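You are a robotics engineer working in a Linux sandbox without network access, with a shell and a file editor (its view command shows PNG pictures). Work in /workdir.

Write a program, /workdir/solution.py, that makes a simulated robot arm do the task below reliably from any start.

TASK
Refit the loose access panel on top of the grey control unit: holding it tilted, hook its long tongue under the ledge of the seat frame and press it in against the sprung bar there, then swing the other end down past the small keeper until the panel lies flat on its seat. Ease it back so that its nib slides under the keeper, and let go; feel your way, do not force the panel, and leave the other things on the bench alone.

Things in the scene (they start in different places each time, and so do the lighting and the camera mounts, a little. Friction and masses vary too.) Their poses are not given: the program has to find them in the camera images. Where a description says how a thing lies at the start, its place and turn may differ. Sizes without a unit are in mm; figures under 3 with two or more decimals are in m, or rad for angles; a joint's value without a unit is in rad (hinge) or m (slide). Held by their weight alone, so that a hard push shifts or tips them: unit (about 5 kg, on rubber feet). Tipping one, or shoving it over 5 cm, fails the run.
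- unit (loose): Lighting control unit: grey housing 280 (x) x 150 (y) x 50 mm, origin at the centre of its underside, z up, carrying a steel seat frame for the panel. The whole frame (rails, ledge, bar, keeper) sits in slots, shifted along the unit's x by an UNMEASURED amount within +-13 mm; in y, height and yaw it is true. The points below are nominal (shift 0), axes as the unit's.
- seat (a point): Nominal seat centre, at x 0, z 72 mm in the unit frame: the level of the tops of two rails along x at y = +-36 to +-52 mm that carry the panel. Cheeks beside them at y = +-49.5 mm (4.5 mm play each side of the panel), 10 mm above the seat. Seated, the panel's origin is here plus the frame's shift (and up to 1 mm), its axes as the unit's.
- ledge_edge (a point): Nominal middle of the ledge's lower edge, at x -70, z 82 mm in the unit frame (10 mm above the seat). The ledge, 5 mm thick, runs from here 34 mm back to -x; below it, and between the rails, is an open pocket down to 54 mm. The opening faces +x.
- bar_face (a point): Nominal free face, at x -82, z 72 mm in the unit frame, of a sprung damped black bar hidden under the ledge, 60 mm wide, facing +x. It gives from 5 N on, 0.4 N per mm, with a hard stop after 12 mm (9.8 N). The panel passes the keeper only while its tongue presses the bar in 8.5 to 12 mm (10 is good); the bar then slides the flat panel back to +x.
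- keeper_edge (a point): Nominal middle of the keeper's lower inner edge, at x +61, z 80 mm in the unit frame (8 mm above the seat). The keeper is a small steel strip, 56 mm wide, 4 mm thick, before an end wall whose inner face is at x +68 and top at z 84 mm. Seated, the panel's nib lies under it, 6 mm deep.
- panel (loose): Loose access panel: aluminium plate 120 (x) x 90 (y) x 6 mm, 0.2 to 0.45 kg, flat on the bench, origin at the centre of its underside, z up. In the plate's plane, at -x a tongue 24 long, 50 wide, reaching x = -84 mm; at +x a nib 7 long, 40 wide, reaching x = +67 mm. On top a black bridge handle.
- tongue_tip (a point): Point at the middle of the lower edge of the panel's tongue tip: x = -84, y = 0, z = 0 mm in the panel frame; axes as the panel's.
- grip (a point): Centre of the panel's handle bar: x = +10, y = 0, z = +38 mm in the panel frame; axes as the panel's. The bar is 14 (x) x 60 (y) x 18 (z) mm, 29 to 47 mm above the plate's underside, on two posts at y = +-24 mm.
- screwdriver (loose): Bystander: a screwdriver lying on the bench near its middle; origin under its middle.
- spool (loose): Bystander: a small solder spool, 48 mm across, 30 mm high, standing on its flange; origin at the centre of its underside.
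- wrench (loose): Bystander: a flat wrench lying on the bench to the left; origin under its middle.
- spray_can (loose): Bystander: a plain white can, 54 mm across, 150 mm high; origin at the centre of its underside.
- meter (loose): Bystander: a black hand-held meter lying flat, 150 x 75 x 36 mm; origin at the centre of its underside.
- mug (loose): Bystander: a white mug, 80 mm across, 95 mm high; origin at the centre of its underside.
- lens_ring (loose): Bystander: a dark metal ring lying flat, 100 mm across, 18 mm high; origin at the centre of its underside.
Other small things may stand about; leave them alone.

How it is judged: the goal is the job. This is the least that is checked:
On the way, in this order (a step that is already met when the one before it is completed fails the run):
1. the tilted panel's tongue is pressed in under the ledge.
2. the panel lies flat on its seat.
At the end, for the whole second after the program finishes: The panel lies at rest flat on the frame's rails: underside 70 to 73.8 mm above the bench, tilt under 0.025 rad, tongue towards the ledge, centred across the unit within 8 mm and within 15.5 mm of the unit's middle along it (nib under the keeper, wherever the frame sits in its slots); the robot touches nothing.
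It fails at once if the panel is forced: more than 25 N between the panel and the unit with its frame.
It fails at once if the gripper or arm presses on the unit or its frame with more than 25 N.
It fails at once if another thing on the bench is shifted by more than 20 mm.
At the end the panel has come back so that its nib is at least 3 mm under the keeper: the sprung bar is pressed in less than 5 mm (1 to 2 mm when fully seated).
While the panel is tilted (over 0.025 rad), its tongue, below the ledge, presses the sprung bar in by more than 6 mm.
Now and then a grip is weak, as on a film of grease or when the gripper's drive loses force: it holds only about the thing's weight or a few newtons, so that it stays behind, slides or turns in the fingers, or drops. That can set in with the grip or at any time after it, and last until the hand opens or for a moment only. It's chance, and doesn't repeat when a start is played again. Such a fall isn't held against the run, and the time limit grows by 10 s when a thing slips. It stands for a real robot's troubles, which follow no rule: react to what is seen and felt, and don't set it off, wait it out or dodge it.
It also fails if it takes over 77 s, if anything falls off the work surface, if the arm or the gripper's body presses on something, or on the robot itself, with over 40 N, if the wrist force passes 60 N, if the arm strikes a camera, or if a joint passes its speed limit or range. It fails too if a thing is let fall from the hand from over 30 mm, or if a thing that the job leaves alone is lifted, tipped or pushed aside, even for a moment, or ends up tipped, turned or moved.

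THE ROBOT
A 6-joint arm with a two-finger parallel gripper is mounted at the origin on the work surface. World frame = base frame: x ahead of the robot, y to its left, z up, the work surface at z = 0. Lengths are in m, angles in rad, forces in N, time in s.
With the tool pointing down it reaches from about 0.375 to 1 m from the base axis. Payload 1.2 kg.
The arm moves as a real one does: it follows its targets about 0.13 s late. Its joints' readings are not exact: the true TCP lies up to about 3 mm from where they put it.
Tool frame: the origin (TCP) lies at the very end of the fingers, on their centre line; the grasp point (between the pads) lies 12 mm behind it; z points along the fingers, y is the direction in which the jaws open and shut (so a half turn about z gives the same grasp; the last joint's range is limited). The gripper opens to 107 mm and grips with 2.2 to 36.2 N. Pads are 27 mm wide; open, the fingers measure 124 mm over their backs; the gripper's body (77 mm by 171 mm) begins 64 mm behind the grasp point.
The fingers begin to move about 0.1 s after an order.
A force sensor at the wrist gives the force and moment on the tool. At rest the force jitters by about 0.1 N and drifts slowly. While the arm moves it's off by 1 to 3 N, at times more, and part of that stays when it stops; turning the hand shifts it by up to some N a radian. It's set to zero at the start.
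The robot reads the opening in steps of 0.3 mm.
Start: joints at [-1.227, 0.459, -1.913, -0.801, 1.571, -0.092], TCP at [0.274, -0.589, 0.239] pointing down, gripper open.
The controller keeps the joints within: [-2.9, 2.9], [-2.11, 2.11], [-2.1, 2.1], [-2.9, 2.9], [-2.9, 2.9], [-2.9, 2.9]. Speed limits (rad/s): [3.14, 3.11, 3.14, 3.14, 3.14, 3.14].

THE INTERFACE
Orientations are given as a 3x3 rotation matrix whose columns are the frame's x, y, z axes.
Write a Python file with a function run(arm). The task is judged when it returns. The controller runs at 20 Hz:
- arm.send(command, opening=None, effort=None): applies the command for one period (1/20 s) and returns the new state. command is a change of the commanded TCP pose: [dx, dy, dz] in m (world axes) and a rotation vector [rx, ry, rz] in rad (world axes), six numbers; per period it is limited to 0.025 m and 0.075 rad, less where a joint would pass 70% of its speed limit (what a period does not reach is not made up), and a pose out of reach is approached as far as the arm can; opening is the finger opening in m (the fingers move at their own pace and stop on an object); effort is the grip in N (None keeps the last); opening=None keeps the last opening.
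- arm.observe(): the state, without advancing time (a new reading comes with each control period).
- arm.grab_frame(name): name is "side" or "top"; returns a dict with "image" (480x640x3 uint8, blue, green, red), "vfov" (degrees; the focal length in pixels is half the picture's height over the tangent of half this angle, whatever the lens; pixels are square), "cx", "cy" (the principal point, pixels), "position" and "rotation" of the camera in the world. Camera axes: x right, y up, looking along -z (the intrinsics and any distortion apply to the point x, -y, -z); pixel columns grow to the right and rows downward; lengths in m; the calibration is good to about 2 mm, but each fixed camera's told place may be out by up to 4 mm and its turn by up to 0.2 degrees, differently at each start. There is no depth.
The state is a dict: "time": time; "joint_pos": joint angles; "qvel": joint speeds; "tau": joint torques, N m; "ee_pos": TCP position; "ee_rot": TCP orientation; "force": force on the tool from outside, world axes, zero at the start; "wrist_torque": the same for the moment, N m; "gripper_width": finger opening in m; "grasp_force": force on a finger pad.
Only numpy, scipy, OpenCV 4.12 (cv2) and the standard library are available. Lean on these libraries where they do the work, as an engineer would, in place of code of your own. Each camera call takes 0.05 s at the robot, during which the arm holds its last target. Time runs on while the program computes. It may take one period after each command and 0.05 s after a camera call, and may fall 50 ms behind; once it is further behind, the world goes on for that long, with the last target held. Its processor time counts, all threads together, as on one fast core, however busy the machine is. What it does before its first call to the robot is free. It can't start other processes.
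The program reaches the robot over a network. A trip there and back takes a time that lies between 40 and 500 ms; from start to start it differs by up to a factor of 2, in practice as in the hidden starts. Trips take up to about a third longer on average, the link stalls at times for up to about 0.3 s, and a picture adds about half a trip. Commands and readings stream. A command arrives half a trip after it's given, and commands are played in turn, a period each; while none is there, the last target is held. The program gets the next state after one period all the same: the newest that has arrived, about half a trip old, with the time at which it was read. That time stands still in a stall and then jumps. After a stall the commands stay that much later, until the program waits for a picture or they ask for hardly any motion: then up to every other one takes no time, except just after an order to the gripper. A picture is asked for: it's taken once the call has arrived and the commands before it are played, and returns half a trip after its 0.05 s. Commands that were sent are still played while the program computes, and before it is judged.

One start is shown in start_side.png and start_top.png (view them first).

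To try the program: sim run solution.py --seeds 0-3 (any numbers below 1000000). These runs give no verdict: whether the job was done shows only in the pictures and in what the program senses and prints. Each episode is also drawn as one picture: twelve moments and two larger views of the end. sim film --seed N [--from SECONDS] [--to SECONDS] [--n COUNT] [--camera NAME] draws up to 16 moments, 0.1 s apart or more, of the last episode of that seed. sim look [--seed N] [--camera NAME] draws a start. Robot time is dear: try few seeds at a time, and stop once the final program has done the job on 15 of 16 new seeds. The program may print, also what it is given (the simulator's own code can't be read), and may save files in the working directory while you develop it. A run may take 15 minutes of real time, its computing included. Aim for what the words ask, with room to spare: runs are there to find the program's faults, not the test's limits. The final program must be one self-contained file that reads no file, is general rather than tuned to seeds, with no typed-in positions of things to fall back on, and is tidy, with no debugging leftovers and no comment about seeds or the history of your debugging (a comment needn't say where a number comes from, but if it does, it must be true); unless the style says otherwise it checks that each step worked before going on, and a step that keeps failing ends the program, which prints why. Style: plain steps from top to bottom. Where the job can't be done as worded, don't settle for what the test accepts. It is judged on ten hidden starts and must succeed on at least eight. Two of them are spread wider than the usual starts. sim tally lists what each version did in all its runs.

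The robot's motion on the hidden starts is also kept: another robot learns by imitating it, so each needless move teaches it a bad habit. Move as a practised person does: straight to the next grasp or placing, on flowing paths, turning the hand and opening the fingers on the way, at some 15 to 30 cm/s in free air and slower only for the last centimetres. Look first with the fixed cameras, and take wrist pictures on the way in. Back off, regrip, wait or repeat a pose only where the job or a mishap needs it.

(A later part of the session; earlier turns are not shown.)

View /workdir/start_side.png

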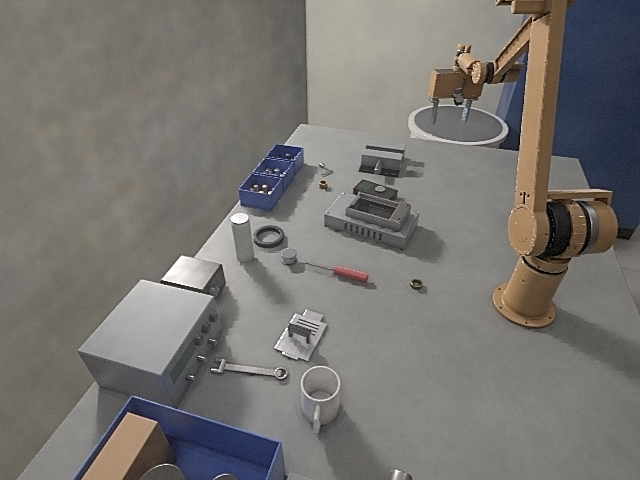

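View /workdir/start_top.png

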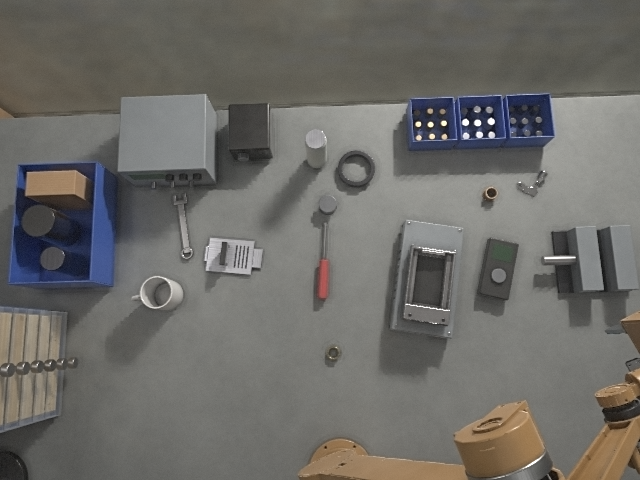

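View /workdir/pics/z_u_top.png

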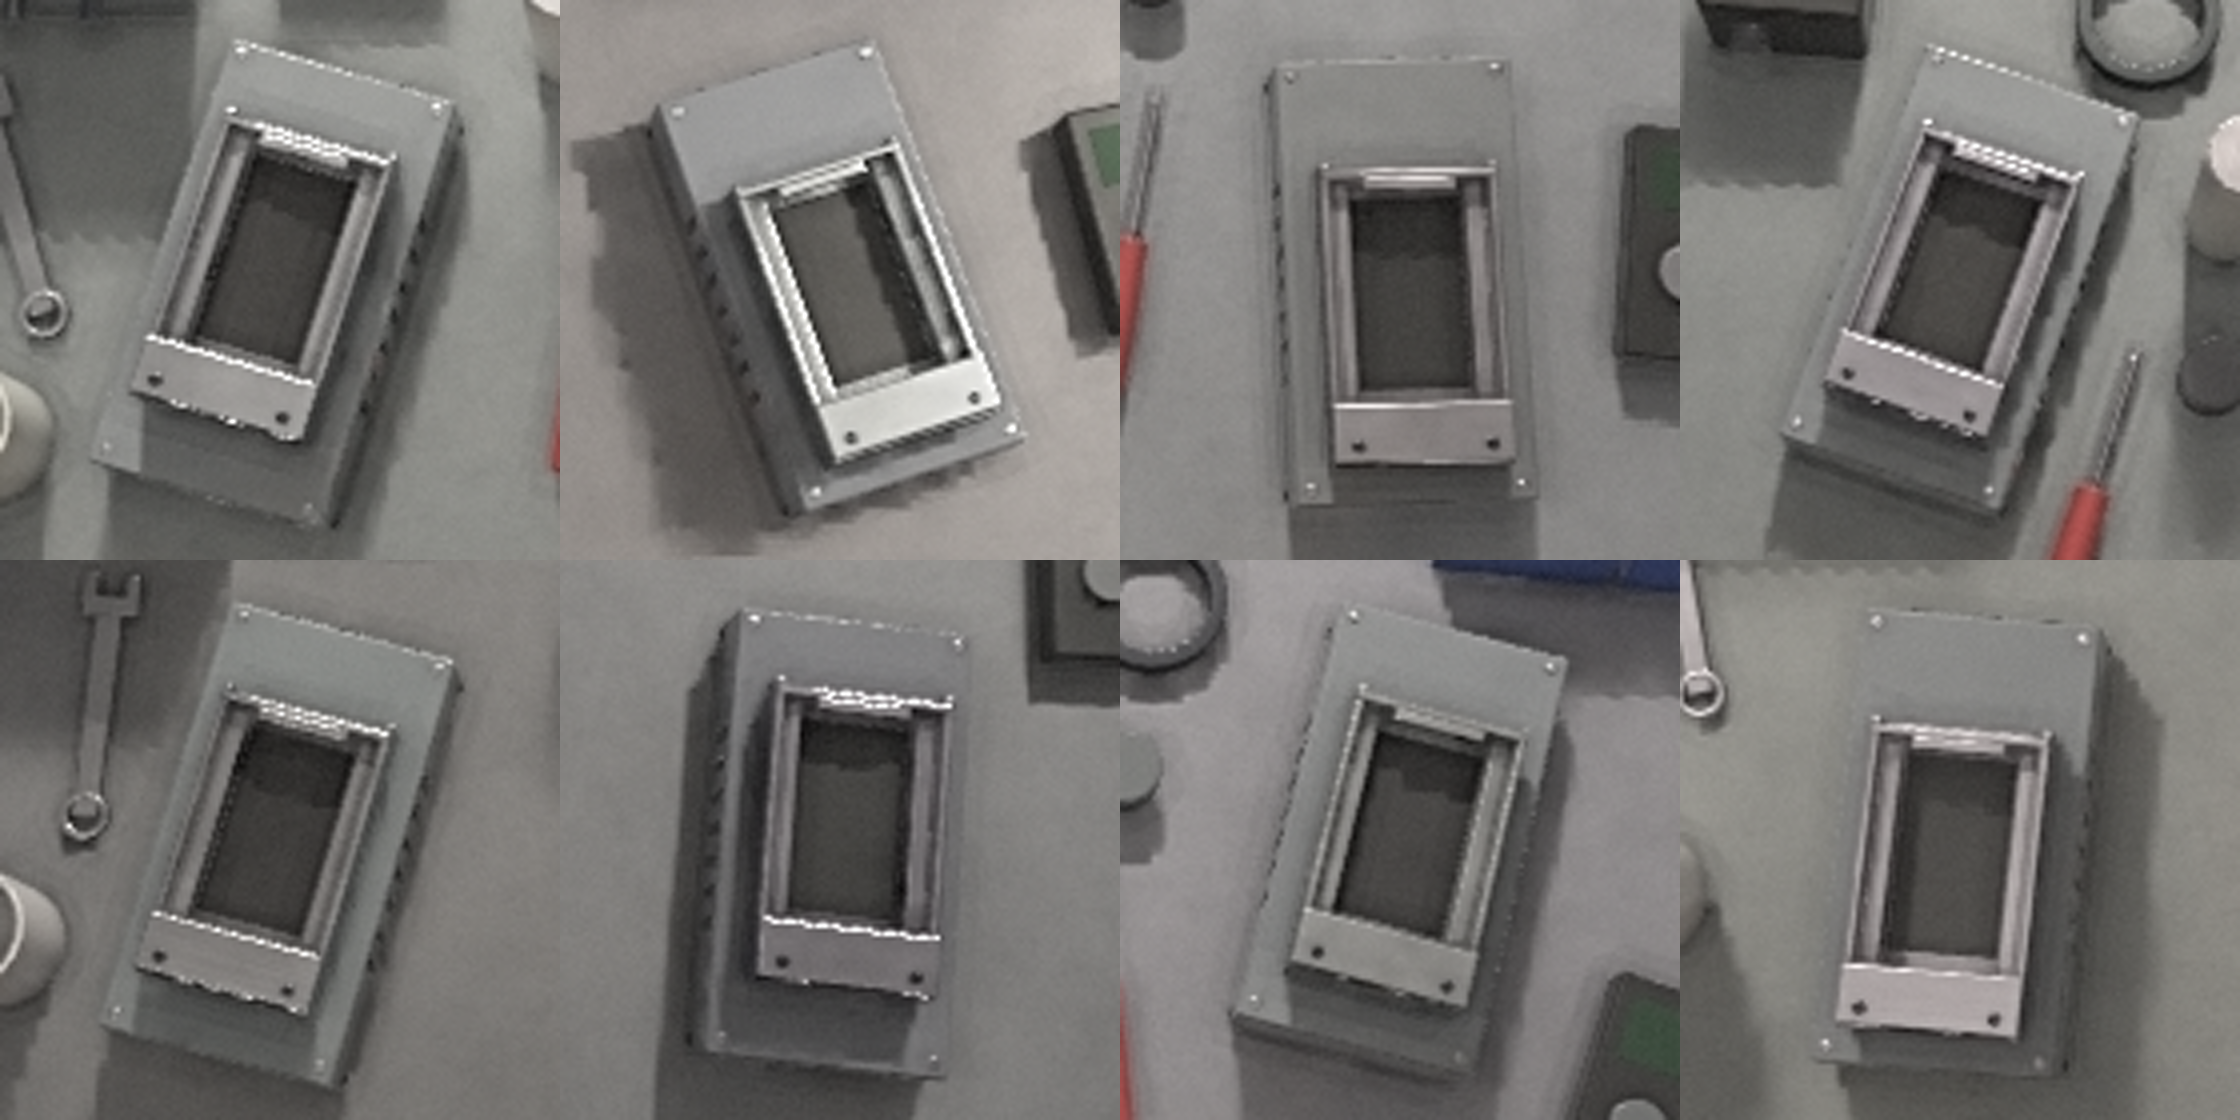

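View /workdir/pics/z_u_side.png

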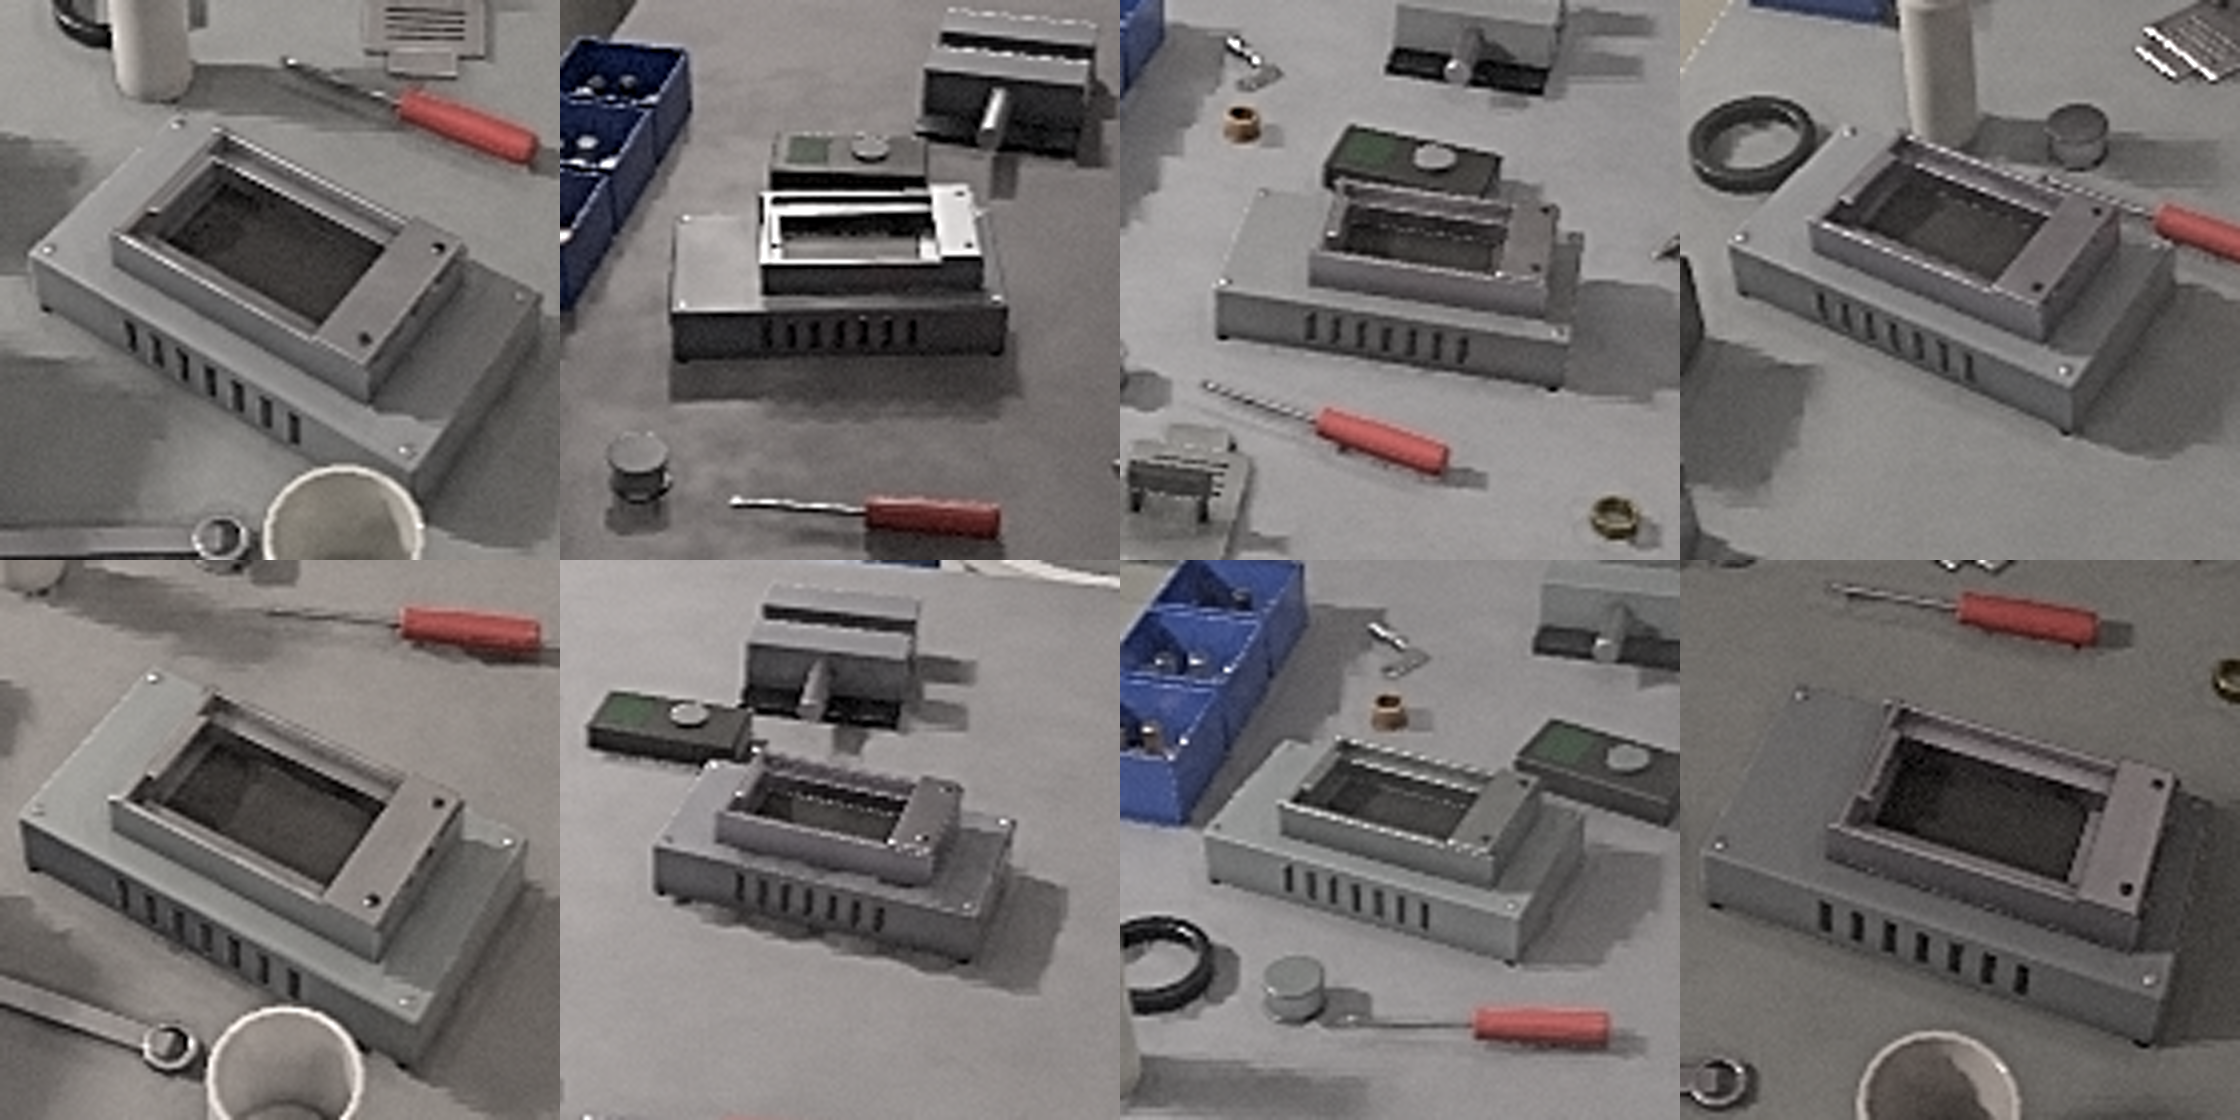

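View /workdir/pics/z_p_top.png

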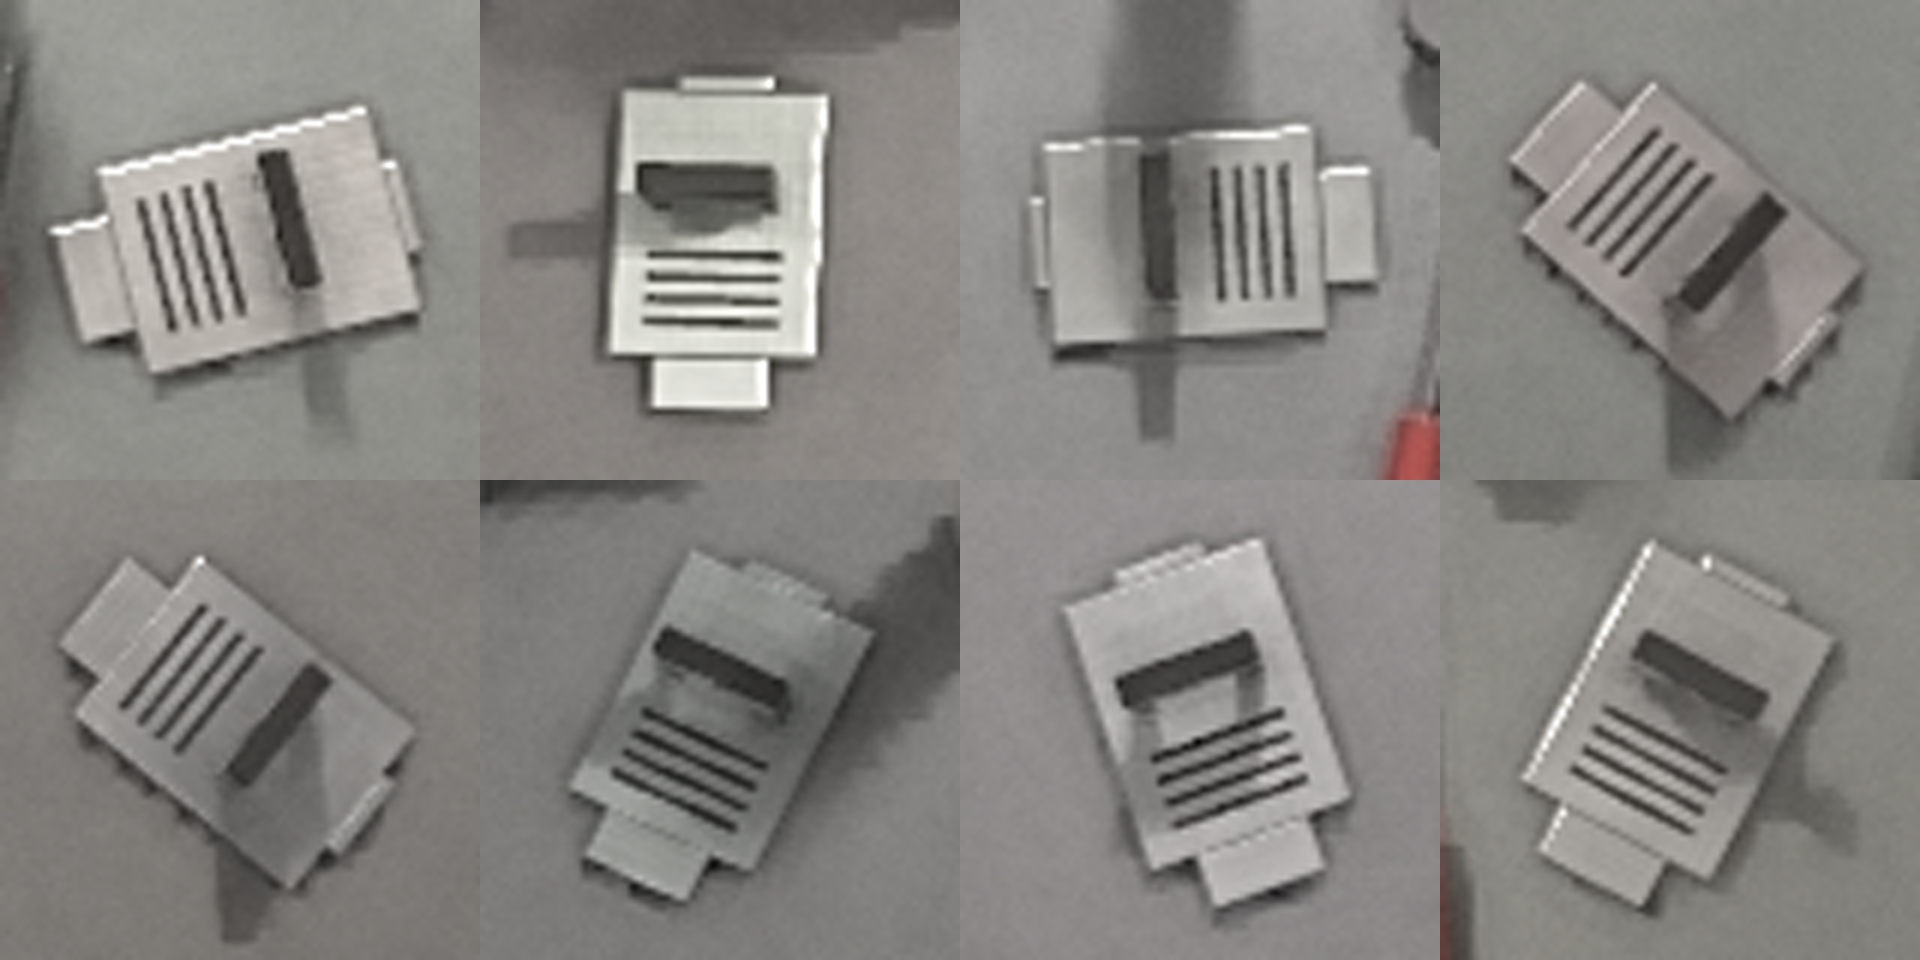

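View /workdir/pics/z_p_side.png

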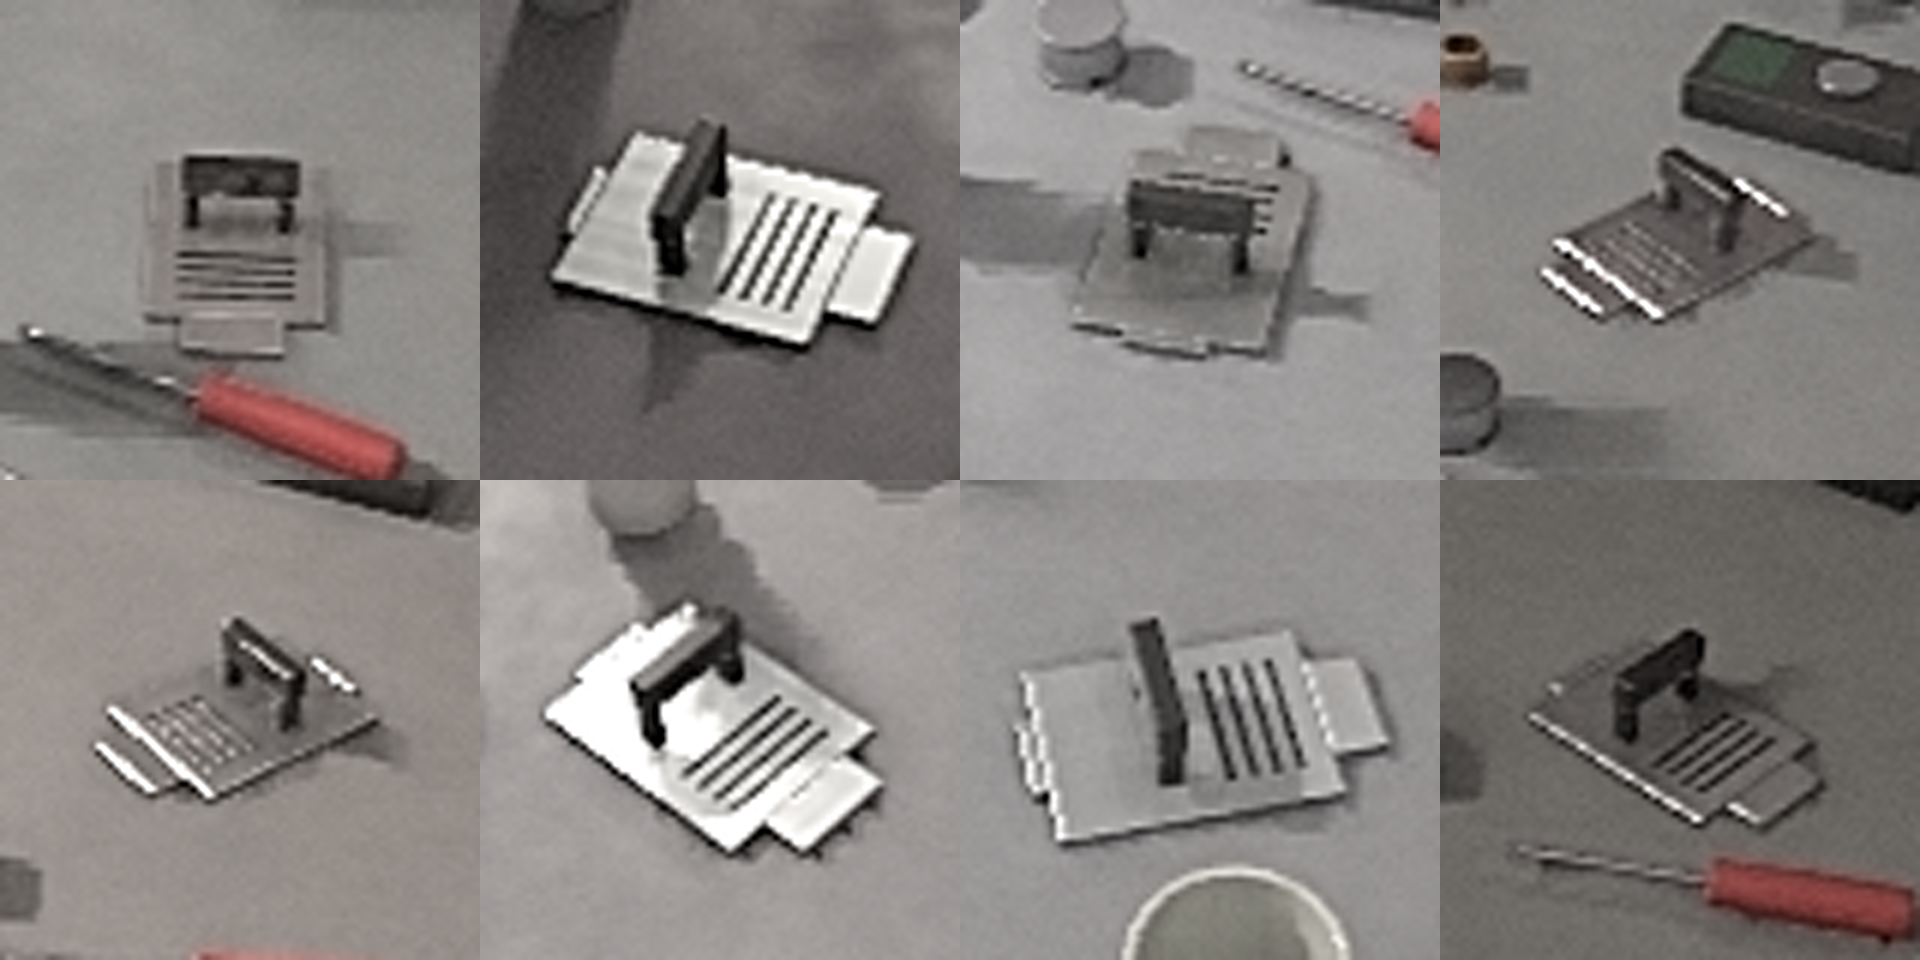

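```bash
cd /workdir; cat > dev/geo.py <<'E'
import pickle,cv2,numpy as np
from scipy.optimize import least_squares
from scipy import ndimage as ni
ims=[pickle.load(open(f'data/c{i}.pkl','rb'))[0] for i in range(8)]
def proj(c,P):
    q=(np.asarray(P)-c['position'])@c['rotation']; f=240/np.tan(np.radians(c['vfov'])/2)
    return np.stack([c['cx']+f*q[...,0]/-q[...,2],c['cy']-f*q[...,1]/-q[...,2]],-1)
def back(c,uv,z):
    f=240/np.tan(np.radians(c['vfov'])/2)
    d=c['rotation']@np.array([(uv[0]-c['cx'])/f,-(uv[1]-c['cy'])/f,-1]); return c['position']+d*(z-c['position'][2])/d[2]
def Rz(a): return np.array([[np.cos(a),-np.sin(a),0],[np.sin(a),np.cos(a),0],[0,0,1]])
def rect(c,o,a,z,hx,hy,s=4):
    X,Y=np.meshgrid(np.arange(-hx*s,hx*s)/s,np.arange(-hy*s,hy*s)/s)
    P=np.stack([X/1e3,-Y/1e3,X*0],-1)@Rz(a).T+[o[0],o[1],z]
    uv=proj(c,P).astype(np.float32)
    return cv2.remap(c['image'],uv[...,0],uv[...,1],cv2.INTER_CUBIC)
if __name__=='__main__':
  U=[(225,248),(432,232),(410,270),(303,213),(215,260),(448,288),(412,233),(232,297)]
  hs=[[(241,49),(437,105),(107,446),(309,510)],[(678,112),(866,52),(815,491),(1012,428)],[(1290,77),(1496,67),(1311,486),(1522,482)],[(1938,60),(2123,119),(1797,421),(1989,490)],
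    [(244,614),(440,666),(117,1011),(320,1063)],[(754,619),(958,643),(720,1040),(934,1059)],[(1353,613),(1551,666),(1254,999),(1459,1057)],[(1876,621),(2083,638),(1826,1045),(2040,1063)]]
  ls=[[(154,380),(282,417)],[(851,438),(974,398)],[(1359,446),(1493,443)],[(1847,373),(1970,414)],[(159,957),(287,990)],[(782,961),(917,978)],[(1317,951),(1447,987)],[(1859,1007),(1994,1019)]]
  out=[]
  for i in range(8):
    c=ims[i]['top']; cv=lambda p:((p[0]%560+.5)/4-.5+U[i][0]-70,(p[1]%560+.5)/4-.5+U[i][1]-70)
    H=np.array([back(c,cv(p),.051) for p in hs[i]]); o=H.mean(0); d=H[0]+H[1]-H[2]-H[3]; a=np.arctan2(d[1],d[0])
    L=np.array([back(c,cv(p),.088) for p in ls[i]])
    Ll=(L-o)@Rz(a)
    print(i,o.round(3),np.degrees(a).round(1),((H-o)@Rz(a)*1e3)[:,:2].round(1).tolist(),(Ll*1e3)[:,:2].round(1).tolist())
    of=o+Rz(a)@[Ll[:,0].mean()+.094,0,0]
    out.append(rect(c,of,a,.084,150,85,3))
  cv2.imwrite('pics/r.png',np.vstack([np.hstack(out[k:k+2]) for k in(0,2,4,6)]))
  Pc=[(350,252),(245,228),(305,230),(432,276),(388,266),(246,213),(243,280),(367,262)]
  cs=[[(100,170),(365,108),(421,313),(152,376)],[(611,353),(623,91),(829,95),(816,357)],[(1326,329),(1054,345),(1043,144),(1310,127)],[(1653,82),(1864,266),(1732,419),(1522,232)],
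   [(201,556),(417,734),(291,889),(76,714)],[(569,789),(692,550),(877,629),(752,872)],[(1151,873),(1061,609),(1259,538),(1352,801)],[(1522,777),(1651,540),(1837,640),(1708,881)]]
  out=[]
  for i in range(8):
    c=ims[i]['top']; cv=lambda p:((p[0]%480+.5)/6-.5+Pc[i][0]-40,(p[1]%480+.5)/6-.5+Pc[i][1]-40)
    H=np.array([back(c,cv(p),.005) for p in cs[i]]); o=H.mean(0); d=H[1]+H[2]-H[0]-H[3]; a=np.arctan2(d[1],d[0])
    print(i,o.round(3),np.degrees(a).round(1),((H-o)@Rz(a)*1e3)[:,:2].round(1).tolist())
    out.append(rect(c,o,a,.006,100,60,5))
  m=np.mean(out,0); cv2.imwrite('pics/rp.png',m)
  print(m[200:400,200:500].mean((0,2))[::5].round(), m[:,[250,300,350,400]].mean((1,2))[100:500:5].round())
E
python3 dev/geo.py
```

View /workdir/pics/r.png

View /workdir/pics/rp.png

```text
0 [0.558 0.246 0.051] -16.3 [[131.7, 65.0], [130.9, -65.0], [-129.8, 65.1], [-132.8, -65.1]] [[-85.7, 40.7], [-85.7, -39.3]]
1 [ 0.589 -0.267  0.051] 15.5 [[128.6, 64.7], [129.4, -64.7], [-128.7, 65.3], [-129.3, -65.3]] [[-106.8, 41.9], [-106.7, -37.8]]
2 [ 0.486 -0.196  0.051] 2.8 [[127.9, 65.6], [130.9, -65.6], [-128.9, 64.8], [-129.9, -64.8]] [[-106.3, 39.7], [-106.6, -40.5]]
3 [0.65  0.073 0.051] -14.7 [[127.7, 63.9], [130.5, -63.9], [-128.9, 64.7], [-129.3, -64.7]] [[-95.5, 40.5], [-94.0, -39.8]]
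4 [0.524 0.269 0.051] -14.1 [[130.3, 65.1], [130.5, -65.1], [-131.4, 64.7], [-129.4, -64.7]] [[-94.4, 41.0], [-93.3, -38.8]]
5 [ 0.442 -0.306  0.051] -7.6 [[130.5, 64.7], [130.6, -64.7], [-132.5, 65.2], [-128.5, -65.2]] [[-83.1, 39.8], [-83.6, -40.8]]
6 [ 0.62  -0.2    0.051] -9.5 [[130.1, 65.2], [129.8, -65.2], [-129.5, 65.2], [-130.4, -65.2]] [[-97.2, 38.7], [-97.4, -41.9]]
7 [0.434 0.222 0.051] -3.9 [[130.4, 65.1], [130.2, -65.1], [-130.2, 64.9], [-130.4, -64.9]] [[-105.2, 40.2], [-105.7, -39.7]]
0 [ 0.55  -0.079  0.005] -77.0 [[-59.1, 45.8], [58.4, 45.9], [59.3, -45.9], [-58.5, -45.8]]
1 [0.629 0.216 0.005] -3.4 [[-59.1, 44.8], [59.4, 45.9], [59.1, -45.9], [-59.3, -44.8]]
2 [0.589 0.081 0.005] 94.8 [[-59.7, 45.2], [58.9, 44.9], [59.3, -44.9], [-58.5, -45.2]]
3 [ 0.512 -0.279  0.005] -127.7 [[-60.0, 44.5], [59.4, 44.6], [59.7, -44.6], [-59.0, -44.5]]
4 [ 0.519 -0.175  0.005] -129.1 [[-61.1, 45.0], [60.3, 44.2], [59.9, -44.2], [-59.0, -45.0]]
5 [0.652 0.201 0.005] -26.1 [[-60.7, 44.1], [58.7, 44.8], [61.5, -44.8], [-59.5, -44.1]]
6 [0.462 0.214 0.005] 26.6 [[-59.7, 44.6], [60.3, 44.7], [60.0, -44.7], [-60.7, -44.6]]
7 [ 0.535 -0.117  0.005] -28.2 [[-58.8, 45.3], [59.2, 45.5], [59.3, -45.5], [-59.6, -45.3]]
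[146. 156. 166. 172. 172. 173. 173. 174. 175. 177. 178. 168. 145. 109.
  76.  65.  84. 121. 155. 173. 177. 168. 145. 110.  78.  69.  88. 121.
 150. 166. 170. 163. 142. 107.  74.  64.  85. 120. 148. 163. 165. 157.
 135. 102.  70.  58.  73. 105. 135. 149. 151. 147. 144. 142. 138. 135.
 132. 129. 127. 124.] [162. 162. 162. 162. 163. 164. 164. 165. 166. 167. 168. 168. 169. 170.
 171. 172. 171. 172. 173. 173. 172. 172. 172. 173. 173. 173. 173. 173.
 173. 173. 173. 173. 173. 173. 173. 172. 171. 171. 171. 172. 173. 172.
 171. 170. 171. 172. 172. 172. 172. 172. 172. 172. 173. 174. 173. 172.
 172. 173. 173. 173. 173. 173. 173. 172. 171. 171. 171. 170. 168. 167.
 166. 165. 164. 163. 162. 162. 162. 162. 163. 164.]
[ WARN:0@2.654] global loadsave.cpp:1063 imwrite_ Unsupported depth image for selected encoder is fallbacked to CV_8U.
```

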